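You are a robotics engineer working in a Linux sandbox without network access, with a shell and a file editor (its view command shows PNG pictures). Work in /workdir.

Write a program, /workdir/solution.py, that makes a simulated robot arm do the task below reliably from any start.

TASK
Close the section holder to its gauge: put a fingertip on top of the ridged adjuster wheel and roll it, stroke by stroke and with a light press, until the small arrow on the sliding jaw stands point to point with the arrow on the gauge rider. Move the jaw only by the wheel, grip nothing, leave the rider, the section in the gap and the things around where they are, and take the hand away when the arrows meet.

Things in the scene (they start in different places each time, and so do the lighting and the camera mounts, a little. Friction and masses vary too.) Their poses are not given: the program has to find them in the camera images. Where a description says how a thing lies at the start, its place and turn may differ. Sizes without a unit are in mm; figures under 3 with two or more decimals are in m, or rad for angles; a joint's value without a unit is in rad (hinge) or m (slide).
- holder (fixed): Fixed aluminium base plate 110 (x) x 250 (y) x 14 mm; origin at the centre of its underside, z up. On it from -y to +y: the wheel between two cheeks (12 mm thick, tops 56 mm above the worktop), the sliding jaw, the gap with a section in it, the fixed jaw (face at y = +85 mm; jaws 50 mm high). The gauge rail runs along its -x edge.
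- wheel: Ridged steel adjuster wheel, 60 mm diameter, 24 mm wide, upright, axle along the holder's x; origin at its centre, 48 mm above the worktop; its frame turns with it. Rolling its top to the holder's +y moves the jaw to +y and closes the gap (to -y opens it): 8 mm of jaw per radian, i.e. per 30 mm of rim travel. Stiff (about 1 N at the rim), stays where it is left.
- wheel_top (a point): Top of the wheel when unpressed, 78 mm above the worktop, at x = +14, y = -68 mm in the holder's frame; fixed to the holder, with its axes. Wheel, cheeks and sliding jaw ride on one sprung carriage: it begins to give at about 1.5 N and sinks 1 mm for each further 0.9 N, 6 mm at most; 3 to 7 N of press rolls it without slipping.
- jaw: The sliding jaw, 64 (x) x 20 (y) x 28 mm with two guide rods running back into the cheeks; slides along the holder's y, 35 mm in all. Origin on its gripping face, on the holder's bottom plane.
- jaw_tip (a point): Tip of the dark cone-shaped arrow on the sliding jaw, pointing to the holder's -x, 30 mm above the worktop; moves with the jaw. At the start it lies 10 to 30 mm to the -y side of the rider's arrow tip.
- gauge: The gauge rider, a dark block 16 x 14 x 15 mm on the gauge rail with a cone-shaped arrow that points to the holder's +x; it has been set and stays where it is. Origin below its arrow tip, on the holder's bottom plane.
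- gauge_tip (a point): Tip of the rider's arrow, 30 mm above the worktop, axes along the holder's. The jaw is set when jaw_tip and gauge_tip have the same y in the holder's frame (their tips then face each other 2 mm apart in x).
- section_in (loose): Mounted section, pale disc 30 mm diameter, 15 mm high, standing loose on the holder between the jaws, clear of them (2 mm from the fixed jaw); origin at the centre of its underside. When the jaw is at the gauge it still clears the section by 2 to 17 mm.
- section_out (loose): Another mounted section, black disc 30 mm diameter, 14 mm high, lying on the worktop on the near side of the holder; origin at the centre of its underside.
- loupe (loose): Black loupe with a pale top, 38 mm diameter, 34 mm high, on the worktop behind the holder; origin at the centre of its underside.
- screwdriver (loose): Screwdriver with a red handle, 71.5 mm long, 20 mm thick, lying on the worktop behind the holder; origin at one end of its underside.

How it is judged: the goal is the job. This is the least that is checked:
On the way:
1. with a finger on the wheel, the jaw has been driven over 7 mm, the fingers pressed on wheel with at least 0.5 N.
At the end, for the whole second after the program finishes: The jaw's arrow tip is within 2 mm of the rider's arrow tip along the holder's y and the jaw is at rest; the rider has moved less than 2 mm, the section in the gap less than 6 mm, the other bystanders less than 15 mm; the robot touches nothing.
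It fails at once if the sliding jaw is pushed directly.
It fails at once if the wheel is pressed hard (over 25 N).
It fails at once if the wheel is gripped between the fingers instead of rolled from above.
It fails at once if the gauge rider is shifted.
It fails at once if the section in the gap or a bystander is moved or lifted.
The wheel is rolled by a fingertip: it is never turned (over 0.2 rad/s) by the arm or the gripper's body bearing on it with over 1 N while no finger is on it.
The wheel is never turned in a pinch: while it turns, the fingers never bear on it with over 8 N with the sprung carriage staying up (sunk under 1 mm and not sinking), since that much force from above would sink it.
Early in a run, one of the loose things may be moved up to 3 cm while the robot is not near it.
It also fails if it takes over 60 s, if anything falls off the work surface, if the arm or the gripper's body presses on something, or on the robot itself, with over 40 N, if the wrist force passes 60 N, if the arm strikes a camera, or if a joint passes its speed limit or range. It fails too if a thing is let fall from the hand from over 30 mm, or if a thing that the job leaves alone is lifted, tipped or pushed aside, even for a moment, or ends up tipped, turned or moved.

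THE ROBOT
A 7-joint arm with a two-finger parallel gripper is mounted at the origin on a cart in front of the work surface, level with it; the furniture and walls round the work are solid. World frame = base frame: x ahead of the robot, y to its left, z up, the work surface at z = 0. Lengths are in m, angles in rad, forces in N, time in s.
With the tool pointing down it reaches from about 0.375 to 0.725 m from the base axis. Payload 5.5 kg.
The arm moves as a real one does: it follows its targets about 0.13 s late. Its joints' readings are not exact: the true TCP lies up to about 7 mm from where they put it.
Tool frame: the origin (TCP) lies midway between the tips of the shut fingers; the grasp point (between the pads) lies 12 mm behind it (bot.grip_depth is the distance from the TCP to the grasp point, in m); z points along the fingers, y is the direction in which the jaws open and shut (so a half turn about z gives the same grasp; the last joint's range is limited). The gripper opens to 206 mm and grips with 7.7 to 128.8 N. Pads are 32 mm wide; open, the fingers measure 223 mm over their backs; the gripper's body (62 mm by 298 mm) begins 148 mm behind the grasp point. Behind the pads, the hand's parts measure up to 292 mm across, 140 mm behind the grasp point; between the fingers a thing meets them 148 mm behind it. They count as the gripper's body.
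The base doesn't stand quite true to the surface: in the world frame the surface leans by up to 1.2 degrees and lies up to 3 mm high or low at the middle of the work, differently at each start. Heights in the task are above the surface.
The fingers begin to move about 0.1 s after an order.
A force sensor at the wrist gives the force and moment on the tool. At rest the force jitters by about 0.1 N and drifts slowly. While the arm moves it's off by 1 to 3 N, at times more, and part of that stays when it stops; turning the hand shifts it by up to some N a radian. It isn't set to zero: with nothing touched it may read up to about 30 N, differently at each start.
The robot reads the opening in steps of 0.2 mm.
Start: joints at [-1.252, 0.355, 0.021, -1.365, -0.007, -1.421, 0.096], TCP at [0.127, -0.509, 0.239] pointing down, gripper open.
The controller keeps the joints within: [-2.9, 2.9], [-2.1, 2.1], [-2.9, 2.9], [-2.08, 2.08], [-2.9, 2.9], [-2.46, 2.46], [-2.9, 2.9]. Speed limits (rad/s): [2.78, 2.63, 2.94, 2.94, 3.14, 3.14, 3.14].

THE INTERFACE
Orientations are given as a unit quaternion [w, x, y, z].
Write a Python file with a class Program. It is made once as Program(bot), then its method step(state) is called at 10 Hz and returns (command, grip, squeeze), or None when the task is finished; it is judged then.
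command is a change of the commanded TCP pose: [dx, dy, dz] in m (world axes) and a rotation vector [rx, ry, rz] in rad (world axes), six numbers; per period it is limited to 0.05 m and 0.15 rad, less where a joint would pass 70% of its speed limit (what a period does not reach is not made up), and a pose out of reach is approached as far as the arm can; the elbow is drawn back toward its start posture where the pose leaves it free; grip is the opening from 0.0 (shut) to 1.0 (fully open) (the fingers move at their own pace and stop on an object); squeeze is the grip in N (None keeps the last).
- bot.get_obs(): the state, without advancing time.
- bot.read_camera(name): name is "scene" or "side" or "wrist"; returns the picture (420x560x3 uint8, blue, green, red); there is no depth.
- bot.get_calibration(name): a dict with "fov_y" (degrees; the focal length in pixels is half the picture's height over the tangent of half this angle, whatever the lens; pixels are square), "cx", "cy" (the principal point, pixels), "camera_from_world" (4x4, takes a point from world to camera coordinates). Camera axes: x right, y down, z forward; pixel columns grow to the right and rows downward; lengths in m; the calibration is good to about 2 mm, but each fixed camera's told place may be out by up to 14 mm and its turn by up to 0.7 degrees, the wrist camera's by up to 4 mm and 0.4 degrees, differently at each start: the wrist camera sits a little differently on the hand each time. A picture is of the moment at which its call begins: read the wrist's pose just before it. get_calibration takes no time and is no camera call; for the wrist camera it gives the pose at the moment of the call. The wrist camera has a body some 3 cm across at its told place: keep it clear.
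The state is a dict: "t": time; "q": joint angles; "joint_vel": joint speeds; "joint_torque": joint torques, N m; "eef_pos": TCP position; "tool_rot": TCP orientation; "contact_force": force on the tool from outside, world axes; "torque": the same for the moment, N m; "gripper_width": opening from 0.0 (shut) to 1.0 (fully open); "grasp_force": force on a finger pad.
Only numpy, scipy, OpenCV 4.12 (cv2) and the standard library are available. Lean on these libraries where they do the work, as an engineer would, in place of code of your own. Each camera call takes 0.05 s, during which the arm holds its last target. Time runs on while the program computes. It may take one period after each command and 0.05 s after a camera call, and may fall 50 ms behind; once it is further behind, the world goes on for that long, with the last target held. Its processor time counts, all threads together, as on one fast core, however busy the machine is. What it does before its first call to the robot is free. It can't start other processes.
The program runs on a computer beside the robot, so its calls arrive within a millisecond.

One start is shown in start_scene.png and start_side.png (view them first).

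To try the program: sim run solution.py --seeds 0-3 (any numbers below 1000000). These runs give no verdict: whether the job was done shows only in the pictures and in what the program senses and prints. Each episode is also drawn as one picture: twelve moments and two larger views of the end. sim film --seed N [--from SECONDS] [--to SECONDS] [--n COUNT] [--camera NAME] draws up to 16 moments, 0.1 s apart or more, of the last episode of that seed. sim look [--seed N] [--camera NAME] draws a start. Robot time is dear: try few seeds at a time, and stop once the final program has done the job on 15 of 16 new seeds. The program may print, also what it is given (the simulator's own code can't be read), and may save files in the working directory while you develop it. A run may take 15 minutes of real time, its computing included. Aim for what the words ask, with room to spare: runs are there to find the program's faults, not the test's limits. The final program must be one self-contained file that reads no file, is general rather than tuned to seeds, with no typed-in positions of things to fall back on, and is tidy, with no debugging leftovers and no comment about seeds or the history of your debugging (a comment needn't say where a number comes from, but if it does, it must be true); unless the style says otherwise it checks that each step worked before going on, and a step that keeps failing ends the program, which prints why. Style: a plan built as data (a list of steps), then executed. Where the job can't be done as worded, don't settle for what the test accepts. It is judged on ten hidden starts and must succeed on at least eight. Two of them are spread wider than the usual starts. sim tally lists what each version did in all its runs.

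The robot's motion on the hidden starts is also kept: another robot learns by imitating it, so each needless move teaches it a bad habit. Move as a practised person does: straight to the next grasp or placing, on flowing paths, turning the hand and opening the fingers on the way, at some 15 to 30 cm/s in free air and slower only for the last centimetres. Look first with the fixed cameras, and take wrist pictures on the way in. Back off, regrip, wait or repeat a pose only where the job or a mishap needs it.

View /workdir/start_scene.png

View /workdir/start_side.png

```bash
cd /workdir; ls -la; sim --help; sim run --help; sim look --help; sim film --help; nproc; python3 -c "import scipy,cv2;print(scipy.__version__,cv2.__version__)"
```

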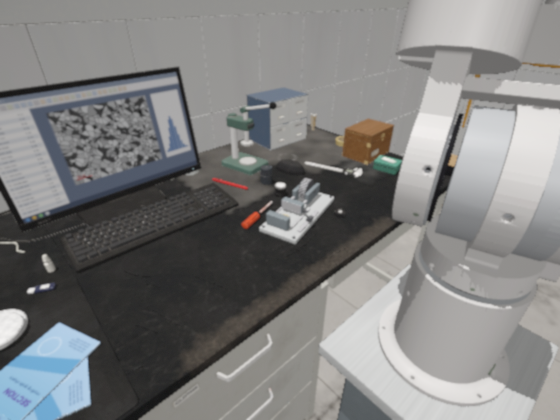

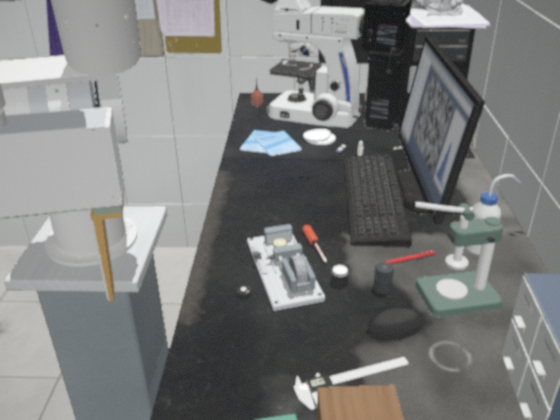

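```text
total 592
drwxr-xr-x  3 agent agent   4096 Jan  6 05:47 .
drwxr-xr-x 23 root  root    4096 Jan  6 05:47 ..
drwxr-xr-x  2 agent agent   4096 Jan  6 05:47 pics
-rw-r--r--  1 agent agent 263940 Jan  1  1970 start_scene.png
-rw-r--r--  1 agent agent 325744 Jan  1  1970 start_side.png
usage: sim [-h] {run,look,film,tally} ...

positional arguments:
  {run,look,film,tally}

options:
  -h, --help            show this help message and exit
usage: sim run [-h] [--seeds SEEDS] [--film] program

positional arguments:
  program

options:
  -h, --help     show this help message and exit
  --seeds SEEDS
  --film
usage: sim look [-h] [--seed SEED] [--camera CAMERA]

options:
  -h, --help       show this help message and exit
  --seed SEED
  --camera CAMERA
usage: sim film [-h] [--seed SEED] [--from START] [--to STOP] [--n N]
                [--camera CAMERA]

options:
  -h, --help       show this help message and exit
  --seed SEED
  --from START
  --to STOP
  --n N
  --camera CAMERA
4
1.16.1 4.12.0
```

```bash
cd /workdir; mkdir -p d; cat > probe.py <<'E'
import numpy as np, cv2, pickle, os, glob
class Program:
    def __init__(s,bot):
        s.bot=bot
        n=len(glob.glob('d/start*.pkl'))
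        d={'obs':bot.get_obs()}
        for c in ['scene','side','wrist']:
            d[c]=bot.read_camera(c); d[c+'_cal']=bot.get_calibration(c)
        pickle.dump(d,open('d/start%02d.pkl'%n,'wb'))
        if n==0:
            np.set_printoptions(precision=4,suppress=True)
            print({k:v for k,v in d.items() if k.endswith('cal') or k=='obs'}); print(dir(bot), bot.grip_depth)
    def step(s,st): return None
E
sim run probe.py --seeds 0-7; ls d pics; sim look --seed 1 --camera wrist
```

```text
seed 0: ran (1.45 s)
  peaks (forces smoothed over 0.04 s; joint_speed as a share of its limit): {'wrist_N': 0.03, 'joint_speed': 0.0}
  printed:
    {'obs': {'t': 0.0, 'q': array([-1.2515,  0.3552,  0.0213, -1.3659, -0.0073, -1.4215,  0.0955]), 'joint_vel': array([-0.0033, -0.0014, -0.0027, -0.0001,  0.0016,  0.0048,  0.0005]), 'joint_torque': array([ -0.3855, -72.3267,  -3.5945,  28.9129,  -2.1853,   0.0466,
             0.0216]), 'eef_pos': array([ 0.1272, -0.509 ,  0.2381]), 'tool_rot': array([-0.0003,  0.7882, -0.6155, -0.0004]), 'contact_force': array([  5.1762,   9.9804, -16.7192]), 'torque': array([ 0.3432, -0.0193,  0.0931]), 'grasp_force': 0.0, 'gripper_width': 0.999533073929961}, 'scene_cal': {'fov_y': 64.65453355188201, 'cx': 280.1439982932638, 'cy': 210.79865759639782, 'camera_from_world': array([[-0.6935, -0.7198, -0.0321,  0.2802],
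           [-0.3706,  0.3945, -0.8408,  0.2358],
           [ 0.6179, -0.5712, -0.5403,  0.587 ],
           [ 0.    ,  0.    ,  0.    ,  1.    ]])}, 'side_cal': {'fov_y': 40.58303705767235, 'cx': 272.5699043374082, 'cy': 207.11571583718415, 'camera_from_world': array([[ 0.9991,  0.0328, -0.0255, -0.4424],
           [-0.0051, -0.5112, -0.8594,  0.0607],
           [-0.0412,  0.8588, -0.5106,  1.3819],
           [ 0.    ,  0.    ,  0.    ,  1.    ]])}, 'wrist_cal': {'fov_y': 55.02855939024142, 'cx': 287.326642205534, 'cy': 209.98186895200192, 'camera_from_world': array([[-0.9702, -0.2425,  0.0011, -0.0263],
           [-0.2376,  0.9514,  0.196 ,  0.4894],
           [-0.0485,  0.1899, -0.9806,  0.6018],
           [ 0.    ,  0.    ,  0.    ,  1.    ]])}}
    ['PlanningError', '__class__', '__delattr__', '__dict__', '__dir__', '__doc__', '__eq__', '__format__', '__ge__', '__getattribute__', '__getstate__', '__gt__', '__hash__', '__init__', '__init_subclass__', '__le__', '__lt__', '__module__', '__ne__', '__new__', '__reduce__', '__reduce_ex__', '__repr__', '__setattr__', '__sizeof__', '__str__', '__subclasshook__', '__weakref__', 'get_calibration', 'get_obs', 'grip_depth', 'read_camera'] 0.0115
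seed 1: ran (1.45 s)
  peaks (forces smoothed over 0.04 s; joint_speed as a share of its limit): {'wrist_N': 0.09, 'joint_speed': 0.0}
  printed:
    {'obs': {'t': 0.0, 'q': array([-1.2515,  0.3552,  0.0213, -1.3659, -0.0073, -1.4215,  0.0955]), 'joint_vel': array([-0.0028, -0.0002,  0.0036,  0.0031,  0.0019,  0.0022,  0.0014]), 'joint_torque': array([  0.9665, -63.6015,  -3.0503,  37.9   ,  -2.0284,   0.0118,
             0.0211]), 'eef_pos': array([ 0.1272, -0.509 ,  0.2381]), 'tool_rot': array([-0.0003,  0.7882, -0.6155, -0.0004]), 'contact_force': array([ 1.495 , -9.4919, -4.3106]), 'torque': array([ 0.0254, -0.0184,  0.0354]), 'grasp_force': 0.0, 'gripper_width': 0.999533073929961}, 'scene_cal': {'fov_y': 64.65453355188201, 'cx': 280.1439982932638, 'cy': 210.79865759639782, 'camera_from_world': array([[-0.6539, -0.7566,  0.0037,  0.3198],
           [-0.4115,  0.3515, -0.8409,  0.2493],
           [ 0.6349, -0.5514, -0.5411,  0.5745],
           [ 0.    ,  0.    ,  0.    ,  1.    ]])}, 'side_cal': {'fov_y': 40.58303705767235, 'cx': 272.5699043374082, 'cy': 207.11571583718415, 'camera_from_world': array([[ 0.9983,  0.0497, -0.0297, -0.4497],
           [ 0.0027, -0.5516, -0.8341,  0.0275],
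           [-0.0578,  0.8326, -0.5508,  1.3996],
           [ 0.    ,  0.    ,  0.    ,  1.    ]])}, 'wrist_cal': {'fov_y': 55.02855939024142, 'cx': 287.326642205534, 'cy': 209.98186895200192, 'camera_from_world': array([[-0.9702, -0.2424,  0.0011, -0.0263],
           [-0.2375,  0.9514,  0.196 ,  0.4894],
           [-0.0485,  0.1898, -0.9806,  0.6018],
           [ 0.    ,  0.    ,  0.    ,  1.    ]])}}
    ['PlanningError', '__class__', '__delattr__', '__dict__', '__dir__', '__doc__', '__eq__', '__format__', '__ge__', '__getattribute__', '__getstate__', '__gt__', '__hash__', '__init__', '__init_subclass__', '__le__', '__lt__', '__module__', '__ne__', '__new__', '__reduce__', '__reduce_ex__', '__repr__', '__setattr__', '__sizeof__', '__str__', '__subclasshook__', '__weakref__', 'get_calibration', 'get_obs', 'grip_depth', 'read_camera'] 0.0115
seed 2: ran (1.45 s)
  peaks (forces smoothed over 0.04 s; joint_speed as a share of its limit): {'wrist_N': 0.04, 'joint_speed': 0.0}
  printed:
    {'obs': {'t': 0.0, 'q': array([-1.2515,  0.3552,  0.0213, -1.3659, -0.0073, -1.4215,  0.0955]), 'joint_vel': array([ 0.002 ,  0.0012,  0.002 , -0.0026,  0.0016,  0.0011,  0.0005]), 'joint_torque': array([ -0.7013, -62.9552,  -3.7448,  28.9283,  -2.2107,   0.0573,
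            -0.0036]), 'eef_pos': array([ 0.1272, -0.509 ,  0.2381]), 'tool_rot': array([-0.0003,  0.7882, -0.6155, -0.0004]), 'contact_force': array([ -0.3867,  -3.6356, -14.3419]), 'torque': array([ 0.0612, -0.2164,  0.0521]), 'grasp_force': 0.0, 'gripper_width': 0.999533073929961}, 'scene_cal': {'fov_y': 64.65453355188201, 'cx': 280.1439982932638, 'cy': 210.79865759639782, 'camera_from_world': array([[-0.6663, -0.7455, -0.0158,  0.2826],
           [-0.3971,  0.3727, -0.8387,  0.2339],
           [ 0.6311, -0.5525, -0.5444,  0.5886],
           [ 0.    ,  0.    ,  0.    ,  1.    ]])}, 'side_cal': {'fov_y': 40.58303705767235, 'cx': 272.5699043374082, 'cy': 207.11571583718415, 'camera_from_world': array([[ 0.9992,  0.0385, -0.0054, -0.4731],
           [ 0.0147, -0.5039, -0.8636,  0.0754],
           [-0.036 ,  0.8629, -0.5041,  1.3857],
           [ 0.    ,  0.    ,  0.    ,  1.    ]])}, 'wrist_cal': {'fov_y': 55.02855939024142, 'cx': 287.326642205534, 'cy': 209.98186895200192, 'camera_from_world': array([[-0.9702, -0.2425,  0.0011, -0.0263],
           [-0.2376,  0.9514,  0.196 ,  0.4894],
           [-0.0485,  0.1899, -0.9806,  0.6018],
           [ 0.    ,  0.    ,  0.    ,  1.    ]])}}
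    ['PlanningError', '__class__', '__delattr__', '__dict__', '__dir__', '__doc__', '__eq__', '__format__', '__ge__', '__getattribute__', '__getstate__', '__gt__', '__hash__', '__init__', '__init_subclass__', '__le__', '__lt__', '__module__', '__ne__', '__new__', '__reduce__', '__reduce_ex__', '__repr__', '__setattr__', '__sizeof__', '__str__', '__subclasshook__', '__weakref__', 'get_calibration', 'get_obs', 'grip_depth', 'read_camera'] 0.0115
seed 3: ran (1.45 s)
  peaks (forces smoothed over 0.04 s; joint_speed as a share of its limit): {'wrist_N': 0.08, 'joint_speed': 0.0}
  printed:
    {'obs': {'t': 0.0, 'q': array([-1.2515,  0.3552,  0.0213, -1.3659, -0.0073, -1.4215,  0.0955]), 'joint_vel': array([ 0.0003,  0.0018, -0.0006, -0.0019,  0.0002, -0.0017,  0.0001]), 'joint_torque': array([ -1.2891, -73.3919,  -4.2628,  28.759 ,  -2.7288,  -0.017 ,
             0.0263]), 'eef_pos': array([ 0.1272, -0.509 ,  0.2381]), 'tool_rot': array([-0.0003,  0.7882, -0.6155, -0.0004]), 'contact_force': array([ 4.7039, -0.0246,  0.4283]), 'torque': array([-0.0058, -0.0631,  0.0344]), 'grasp_force': 0.0, 'gripper_width': 0.999533073929961}, 'scene_cal': {'fov_y': 64.65453355188201, 'cx': 280.1439982932638, 'cy': 210.79865759639782, 'camera_from_world': array([[-0.6471, -0.7624,  0.0041,  0.2976],
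           [-0.3982,  0.3333, -0.8546,  0.2473],
           [ 0.6502, -0.5546, -0.5193,  0.5807],
           [ 0.    ,  0.    ,  0.    ,  1.    ]])}, 'side_cal': {'fov_y': 40.58303705767235, 'cx': 272.5699043374082, 'cy': 207.11571583718415, 'camera_from_world': array([[ 0.9981,  0.0405,  0.0453, -0.4712],
           [ 0.06  , -0.533 , -0.844 ,  0.0148],
           [-0.01  ,  0.8451, -0.5345,  1.3716],
           [ 0.    ,  0.    ,  0.    ,  1.    ]])}, 'wrist_cal': {'fov_y': 55.02855939024142, 'cx': 287.326642205534, 'cy': 209.98186895200192, 'camera_from_world': array([[-0.9702, -0.2425,  0.0011, -0.0263],
           [-0.2376,  0.9514,  0.196 ,  0.4894],
           [-0.0485,  0.1899, -0.9806,  0.6018],
           [ 0.    ,  0.    ,  0.    ,  1.    ]])}}
    ['PlanningError', '__class__', '__delattr__', '__dict__', '__dir__', '__doc__', '__eq__', '__format__', '__ge__', '__getattribute__', '__getstate__', '__gt__', '__hash__', '__init__', '__init_subclass__', '__le__', '__lt__', '__module__', '__ne__', '__new__', '__reduce__', '__reduce_ex__', '__repr__', '__setattr__', '__sizeof__', '__str__', '__subclasshook__', '__weakref__', 'get_calibration', 'get_obs', 'grip_depth', 'read_camera'] 0.0115
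seed 4: ran (1.45 s)
  peaks (forces smoothed over 0.04 s; joint_speed as a share of its limit): {'wrist_N': 0.13, 'joint_speed': 0.0}
seed 5: ran (1.45 s)
  peaks (forces smoothed over 0.04 s; joint_speed as a share of its limit): {'wrist_N': 0.03, 'joint_speed': 0.0}
seed 6: ran (1.45 s)
  peaks (forces smoothed over 0.04 s; joint_speed as a share of its limit): {'wrist_N': 0.1, 'joint_speed': 0.0}
seed 7: ran (1.45 s)
  peaks (forces smoothed over 0.04 s; joint_speed as a share of its limit): {'wrist_N': 0.14, 'joint_speed': 0.0}
8 run
d:
start00.pkl
start01.pkl

pics:
picture: /workdir/pics/look_1.png
```

```bash
cd /workdir; rm d/*; sed -i "s#'d/start%02d.pkl'%n#'d/start_%d.pkl'%int(abs(d['obs']['contact_force'][0])*1e4)#; s/if n==0/if False/" probe.py; sim run probe.py --seeds 0-11 | grep -c ran; ls d; cat > v.py <<'E'
import pickle,glob,cv2,numpy as np
fs=sorted(glob.glob('d/start_*.pkl'))
for c in ['scene','side']:
    ims=[pickle.load(open(f,'rb'))[c] for f in fs]
    cv2.imwrite('pics/all_%s.png'%c,np.vstack([np.hstack(ims[i:i+3]) for i in range(0,12,3)]))
E
python3 v.py
```

View /workdir/pics/look_1.png

View /workdir/pics/all_side.png

View /workdir/pics/all_scene.png

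```text
12
start_117005.pkl
start_14950.pkl
start_1978.pkl
start_22970.pkl
start_27871.pkl
start_33377.pkl
start_3867.pkl
start_47039.pkl
start_51761.pkl
start_51952.pkl
start_52228.pkl
start_77900.pkl
```

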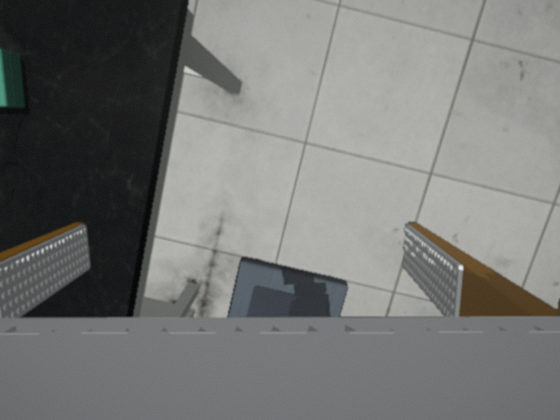

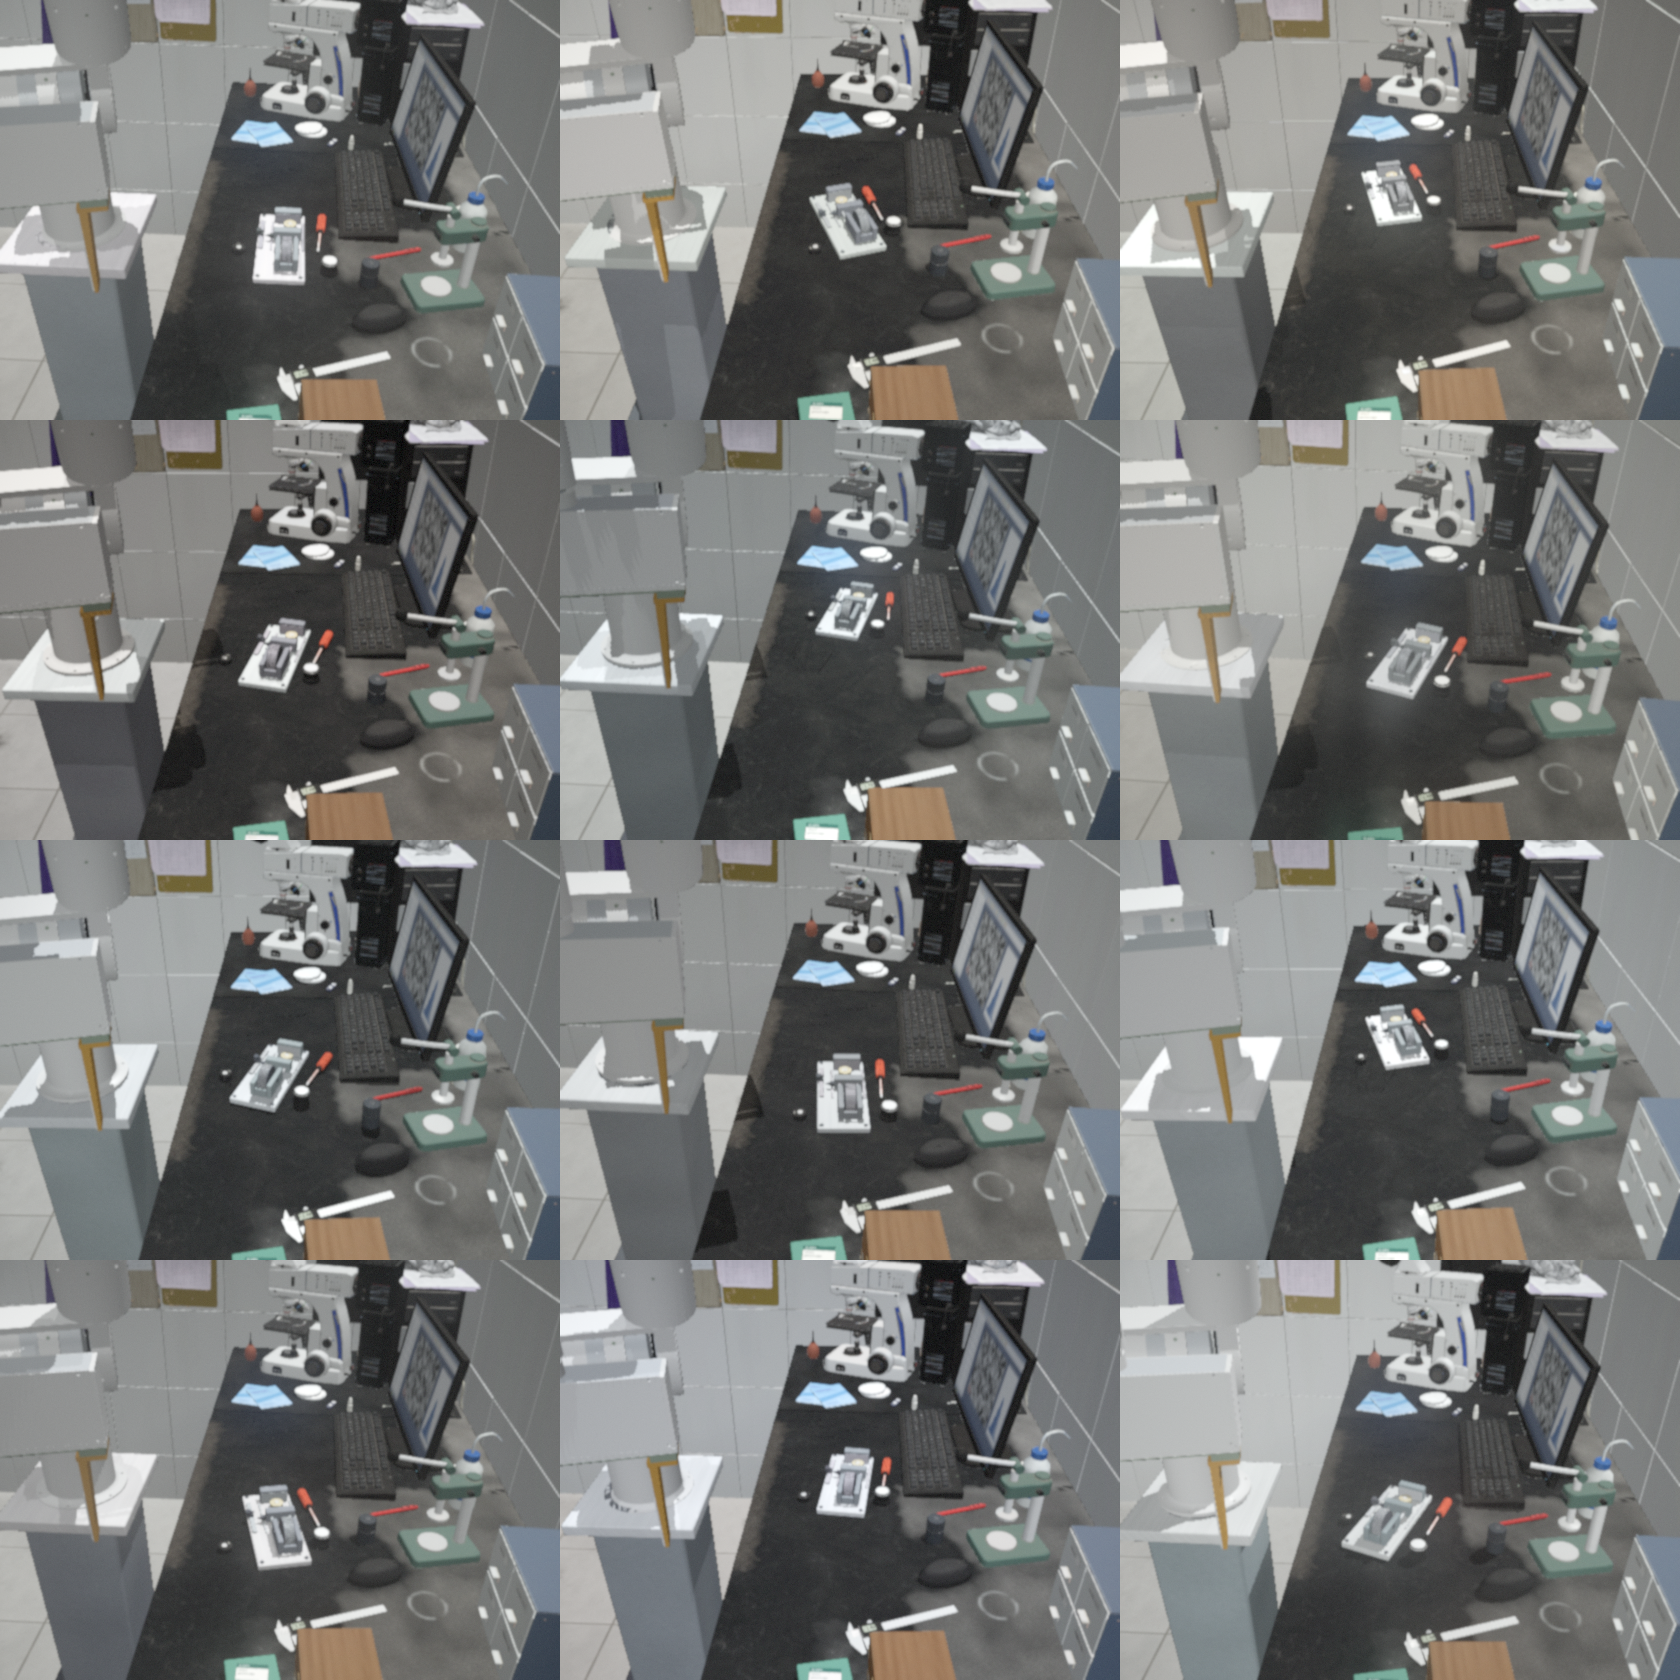

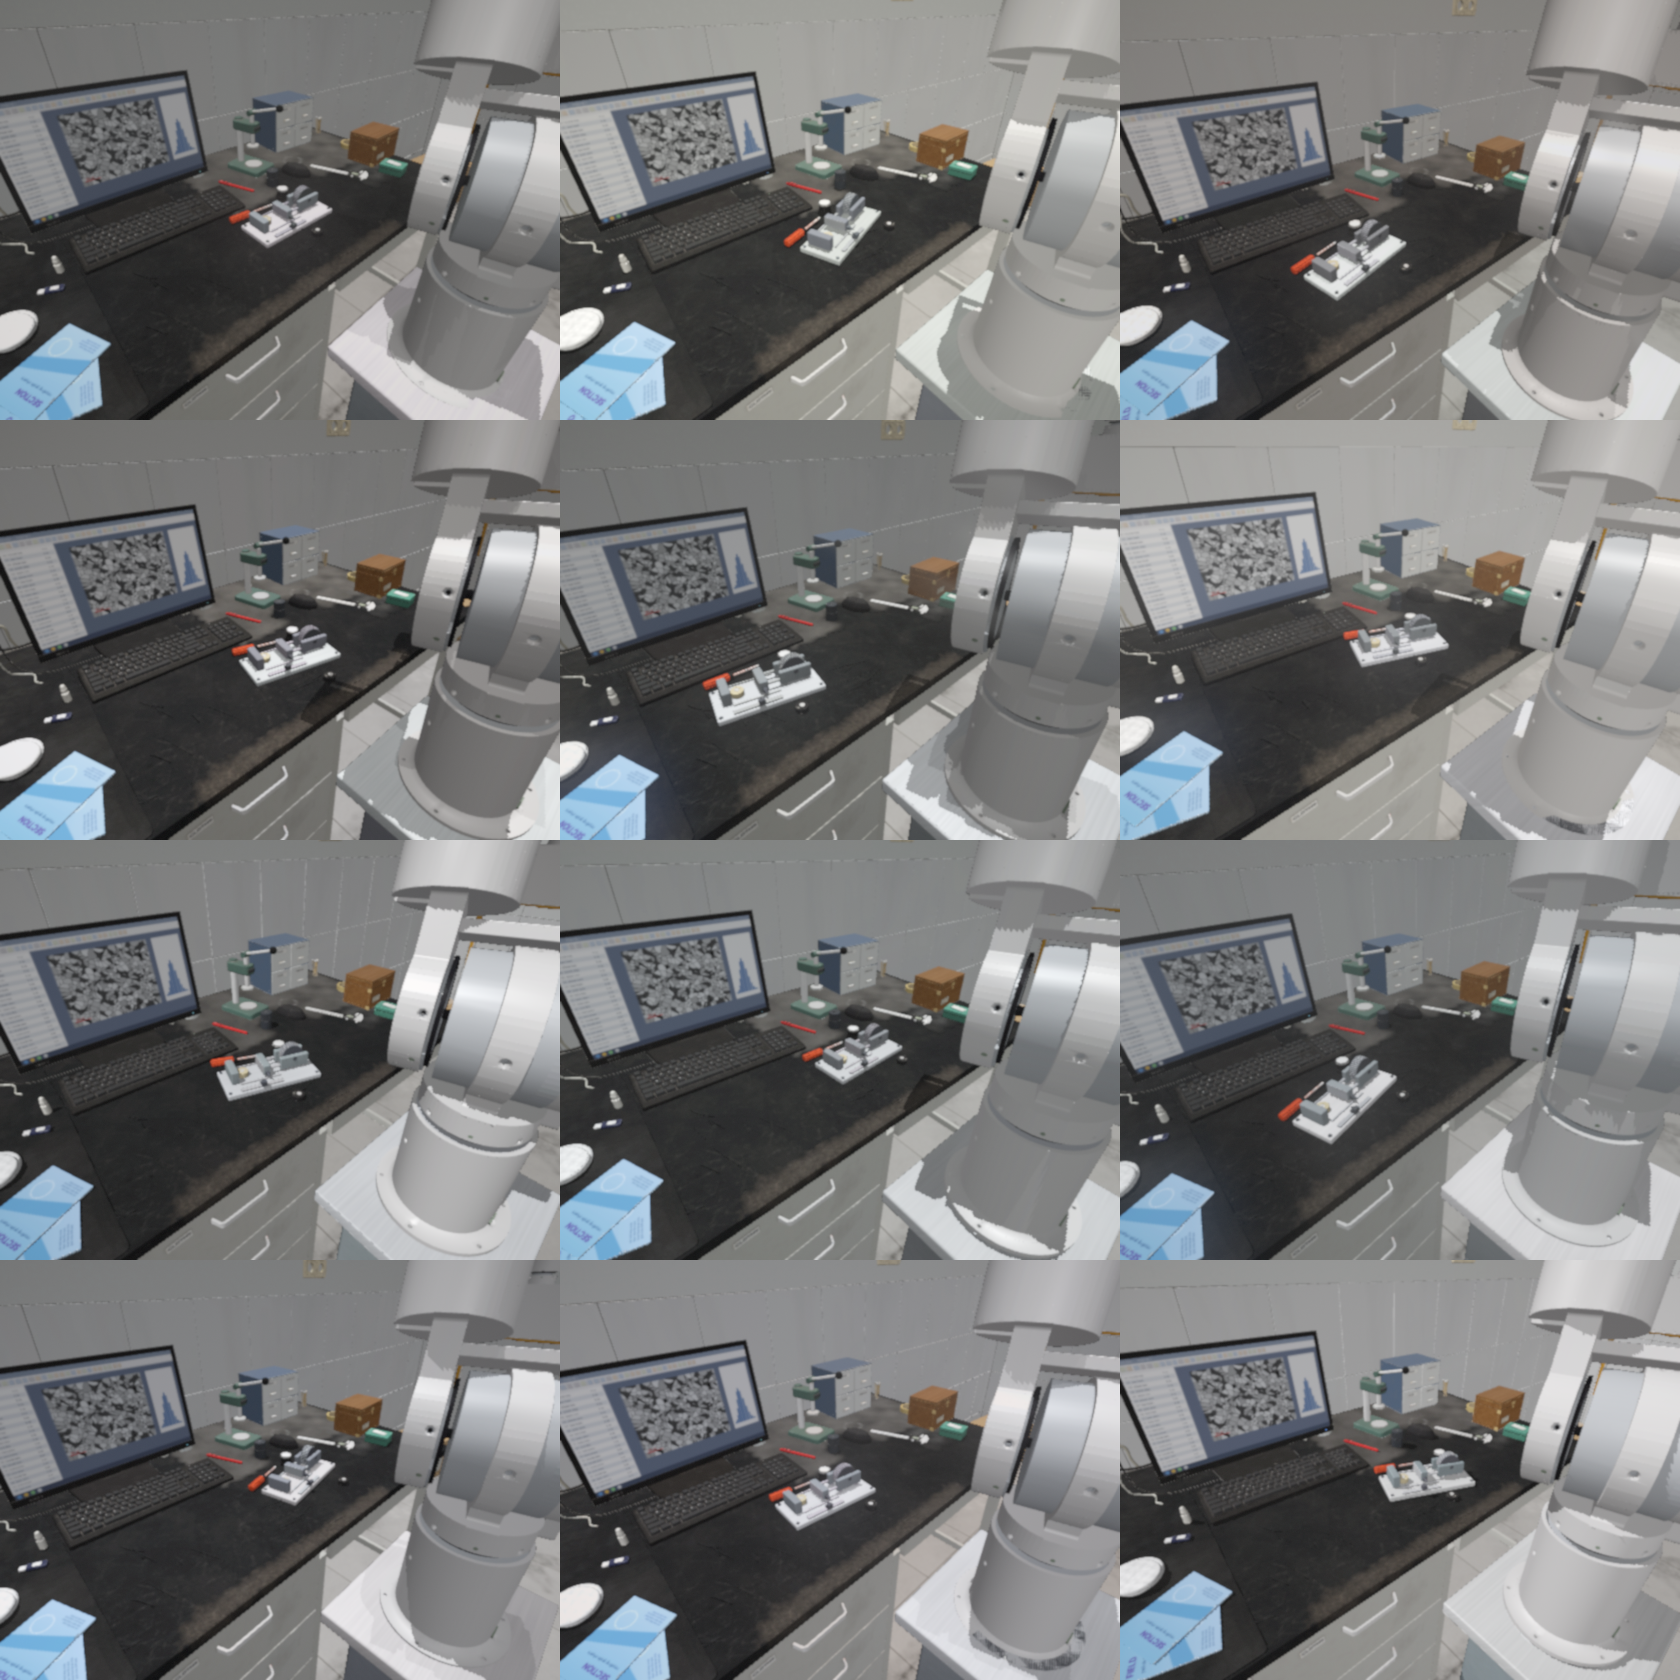

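```bash
cd /workdir; cat > v2.py <<'E'
import pickle,glob,cv2,numpy as np
from scipy.spatial.transform import Rotation as Ro
fs=sorted(glob.glob('d/start_*.pkl'))
def K(c):
    f=210/np.tan(np.radians(c['fov_y'])/2); return np.array([[f,0,c['cx']],[0,f,c['cy']],[0,0,1]])
rows=[]
for f in fs[:12]:
    d=pickle.load(open(f,'rb')); r=[]
    for c in ['scene','side']:
        cal=d[c+'_cal'];T=cal['camera_from_world']
        A=np.array([[.002,0,.25],[0,-.002,.4],[0,0,.014],[0,0,1]])
        r.append(cv2.warpPerspective(d[c],K(cal)@T[:3]@A,(280,400),flags=cv2.WARP_INVERSE_MAP|1))
    rows.append(np.hstack(r))
    T=np.linalg.inv(d['wrist_cal']['camera_from_world']);o=d['obs'];R=Ro.from_quat(o['tool_rot'],scalar_first=True).as_matrix()
    print(np.round(R.T@(T[:3,3]-o['eef_pos']),4),np.round(np.linalg.inv(d['scene_cal']['camera_from_world'])[:3,3],2),np.round(np.linalg.inv(d['side_cal']['camera_from_world'])[:3,3],2),d['wrist_cal']['fov_y'],d['wrist_cal']['cx'])
print(R.T@T[:3,:3])
cv2.imwrite('pics/top.png',np.vstack([np.hstack(rows[i:i+3]) for i in range(0,12,3)]))
E
python3 v2.py
```

View /workdir/pics/top.png

```text
[ 0.0729  0.0258 -0.2562] [-0.06  0.48  0.55] [ 0.51 -1.13  0.79] 55.02855939024142 287.326642205534
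[ 0.073   0.0257 -0.2562] [-0.05  0.47  0.52] [ 0.53 -1.13  0.78] 55.02855939024142 287.326642205534
[ 0.073   0.0257 -0.2562] [-0.09  0.47  0.53] [ 0.53 -1.13  0.78] 55.02855939024142 287.326642205534
[ 0.073   0.0257 -0.2562] [-0.07  0.47  0.52] [ 0.52 -1.15  0.75] 55.02855939024142 287.326642205534
[ 0.073   0.0257 -0.2562] [-0.1   0.45  0.51] [ 0.49 -1.16  0.74] 55.02855939024142 287.326642205534
[ 0.0729  0.0258 -0.2562] [-0.09  0.47  0.53] [ 0.52 -1.11  0.75] 55.02855939024142 287.326642205534
[ 0.073   0.0258 -0.2562] [-0.09  0.45  0.52] [ 0.52 -1.14  0.76] 55.02855939024142 287.326642205534
[ 0.073   0.0258 -0.2562] [-0.09  0.47  0.51] [ 0.48 -1.13  0.77] 55.02855939024142 287.326642205534
[ 0.073   0.0258 -0.2562] [-0.08  0.44  0.52] [ 0.5  -1.14  0.75] 55.02855939024142 287.326642205534
[ 0.0729  0.0258 -0.2562] [-0.08  0.49  0.52] [ 0.53 -1.14  0.77] 55.02855939024142 287.326642205534
[ 0.073   0.0257 -0.2562] [-0.05  0.48  0.55] [ 0.51 -1.13  0.78] 55.02855939024142 287.326642205534
[ 0.073   0.0257 -0.2562] [-0.1   0.48  0.52] [ 0.5  -1.13  0.78] 55.02855939024142 287.326642205534
[[ 7.78708925e-05 -9.80798813e-01 -1.95022260e-01]
 [ 9.99999352e-01 -1.45165135e-04  1.12935126e-03]
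 [-1.13597680e-03 -1.95022222e-01  9.80798166e-01]]
```

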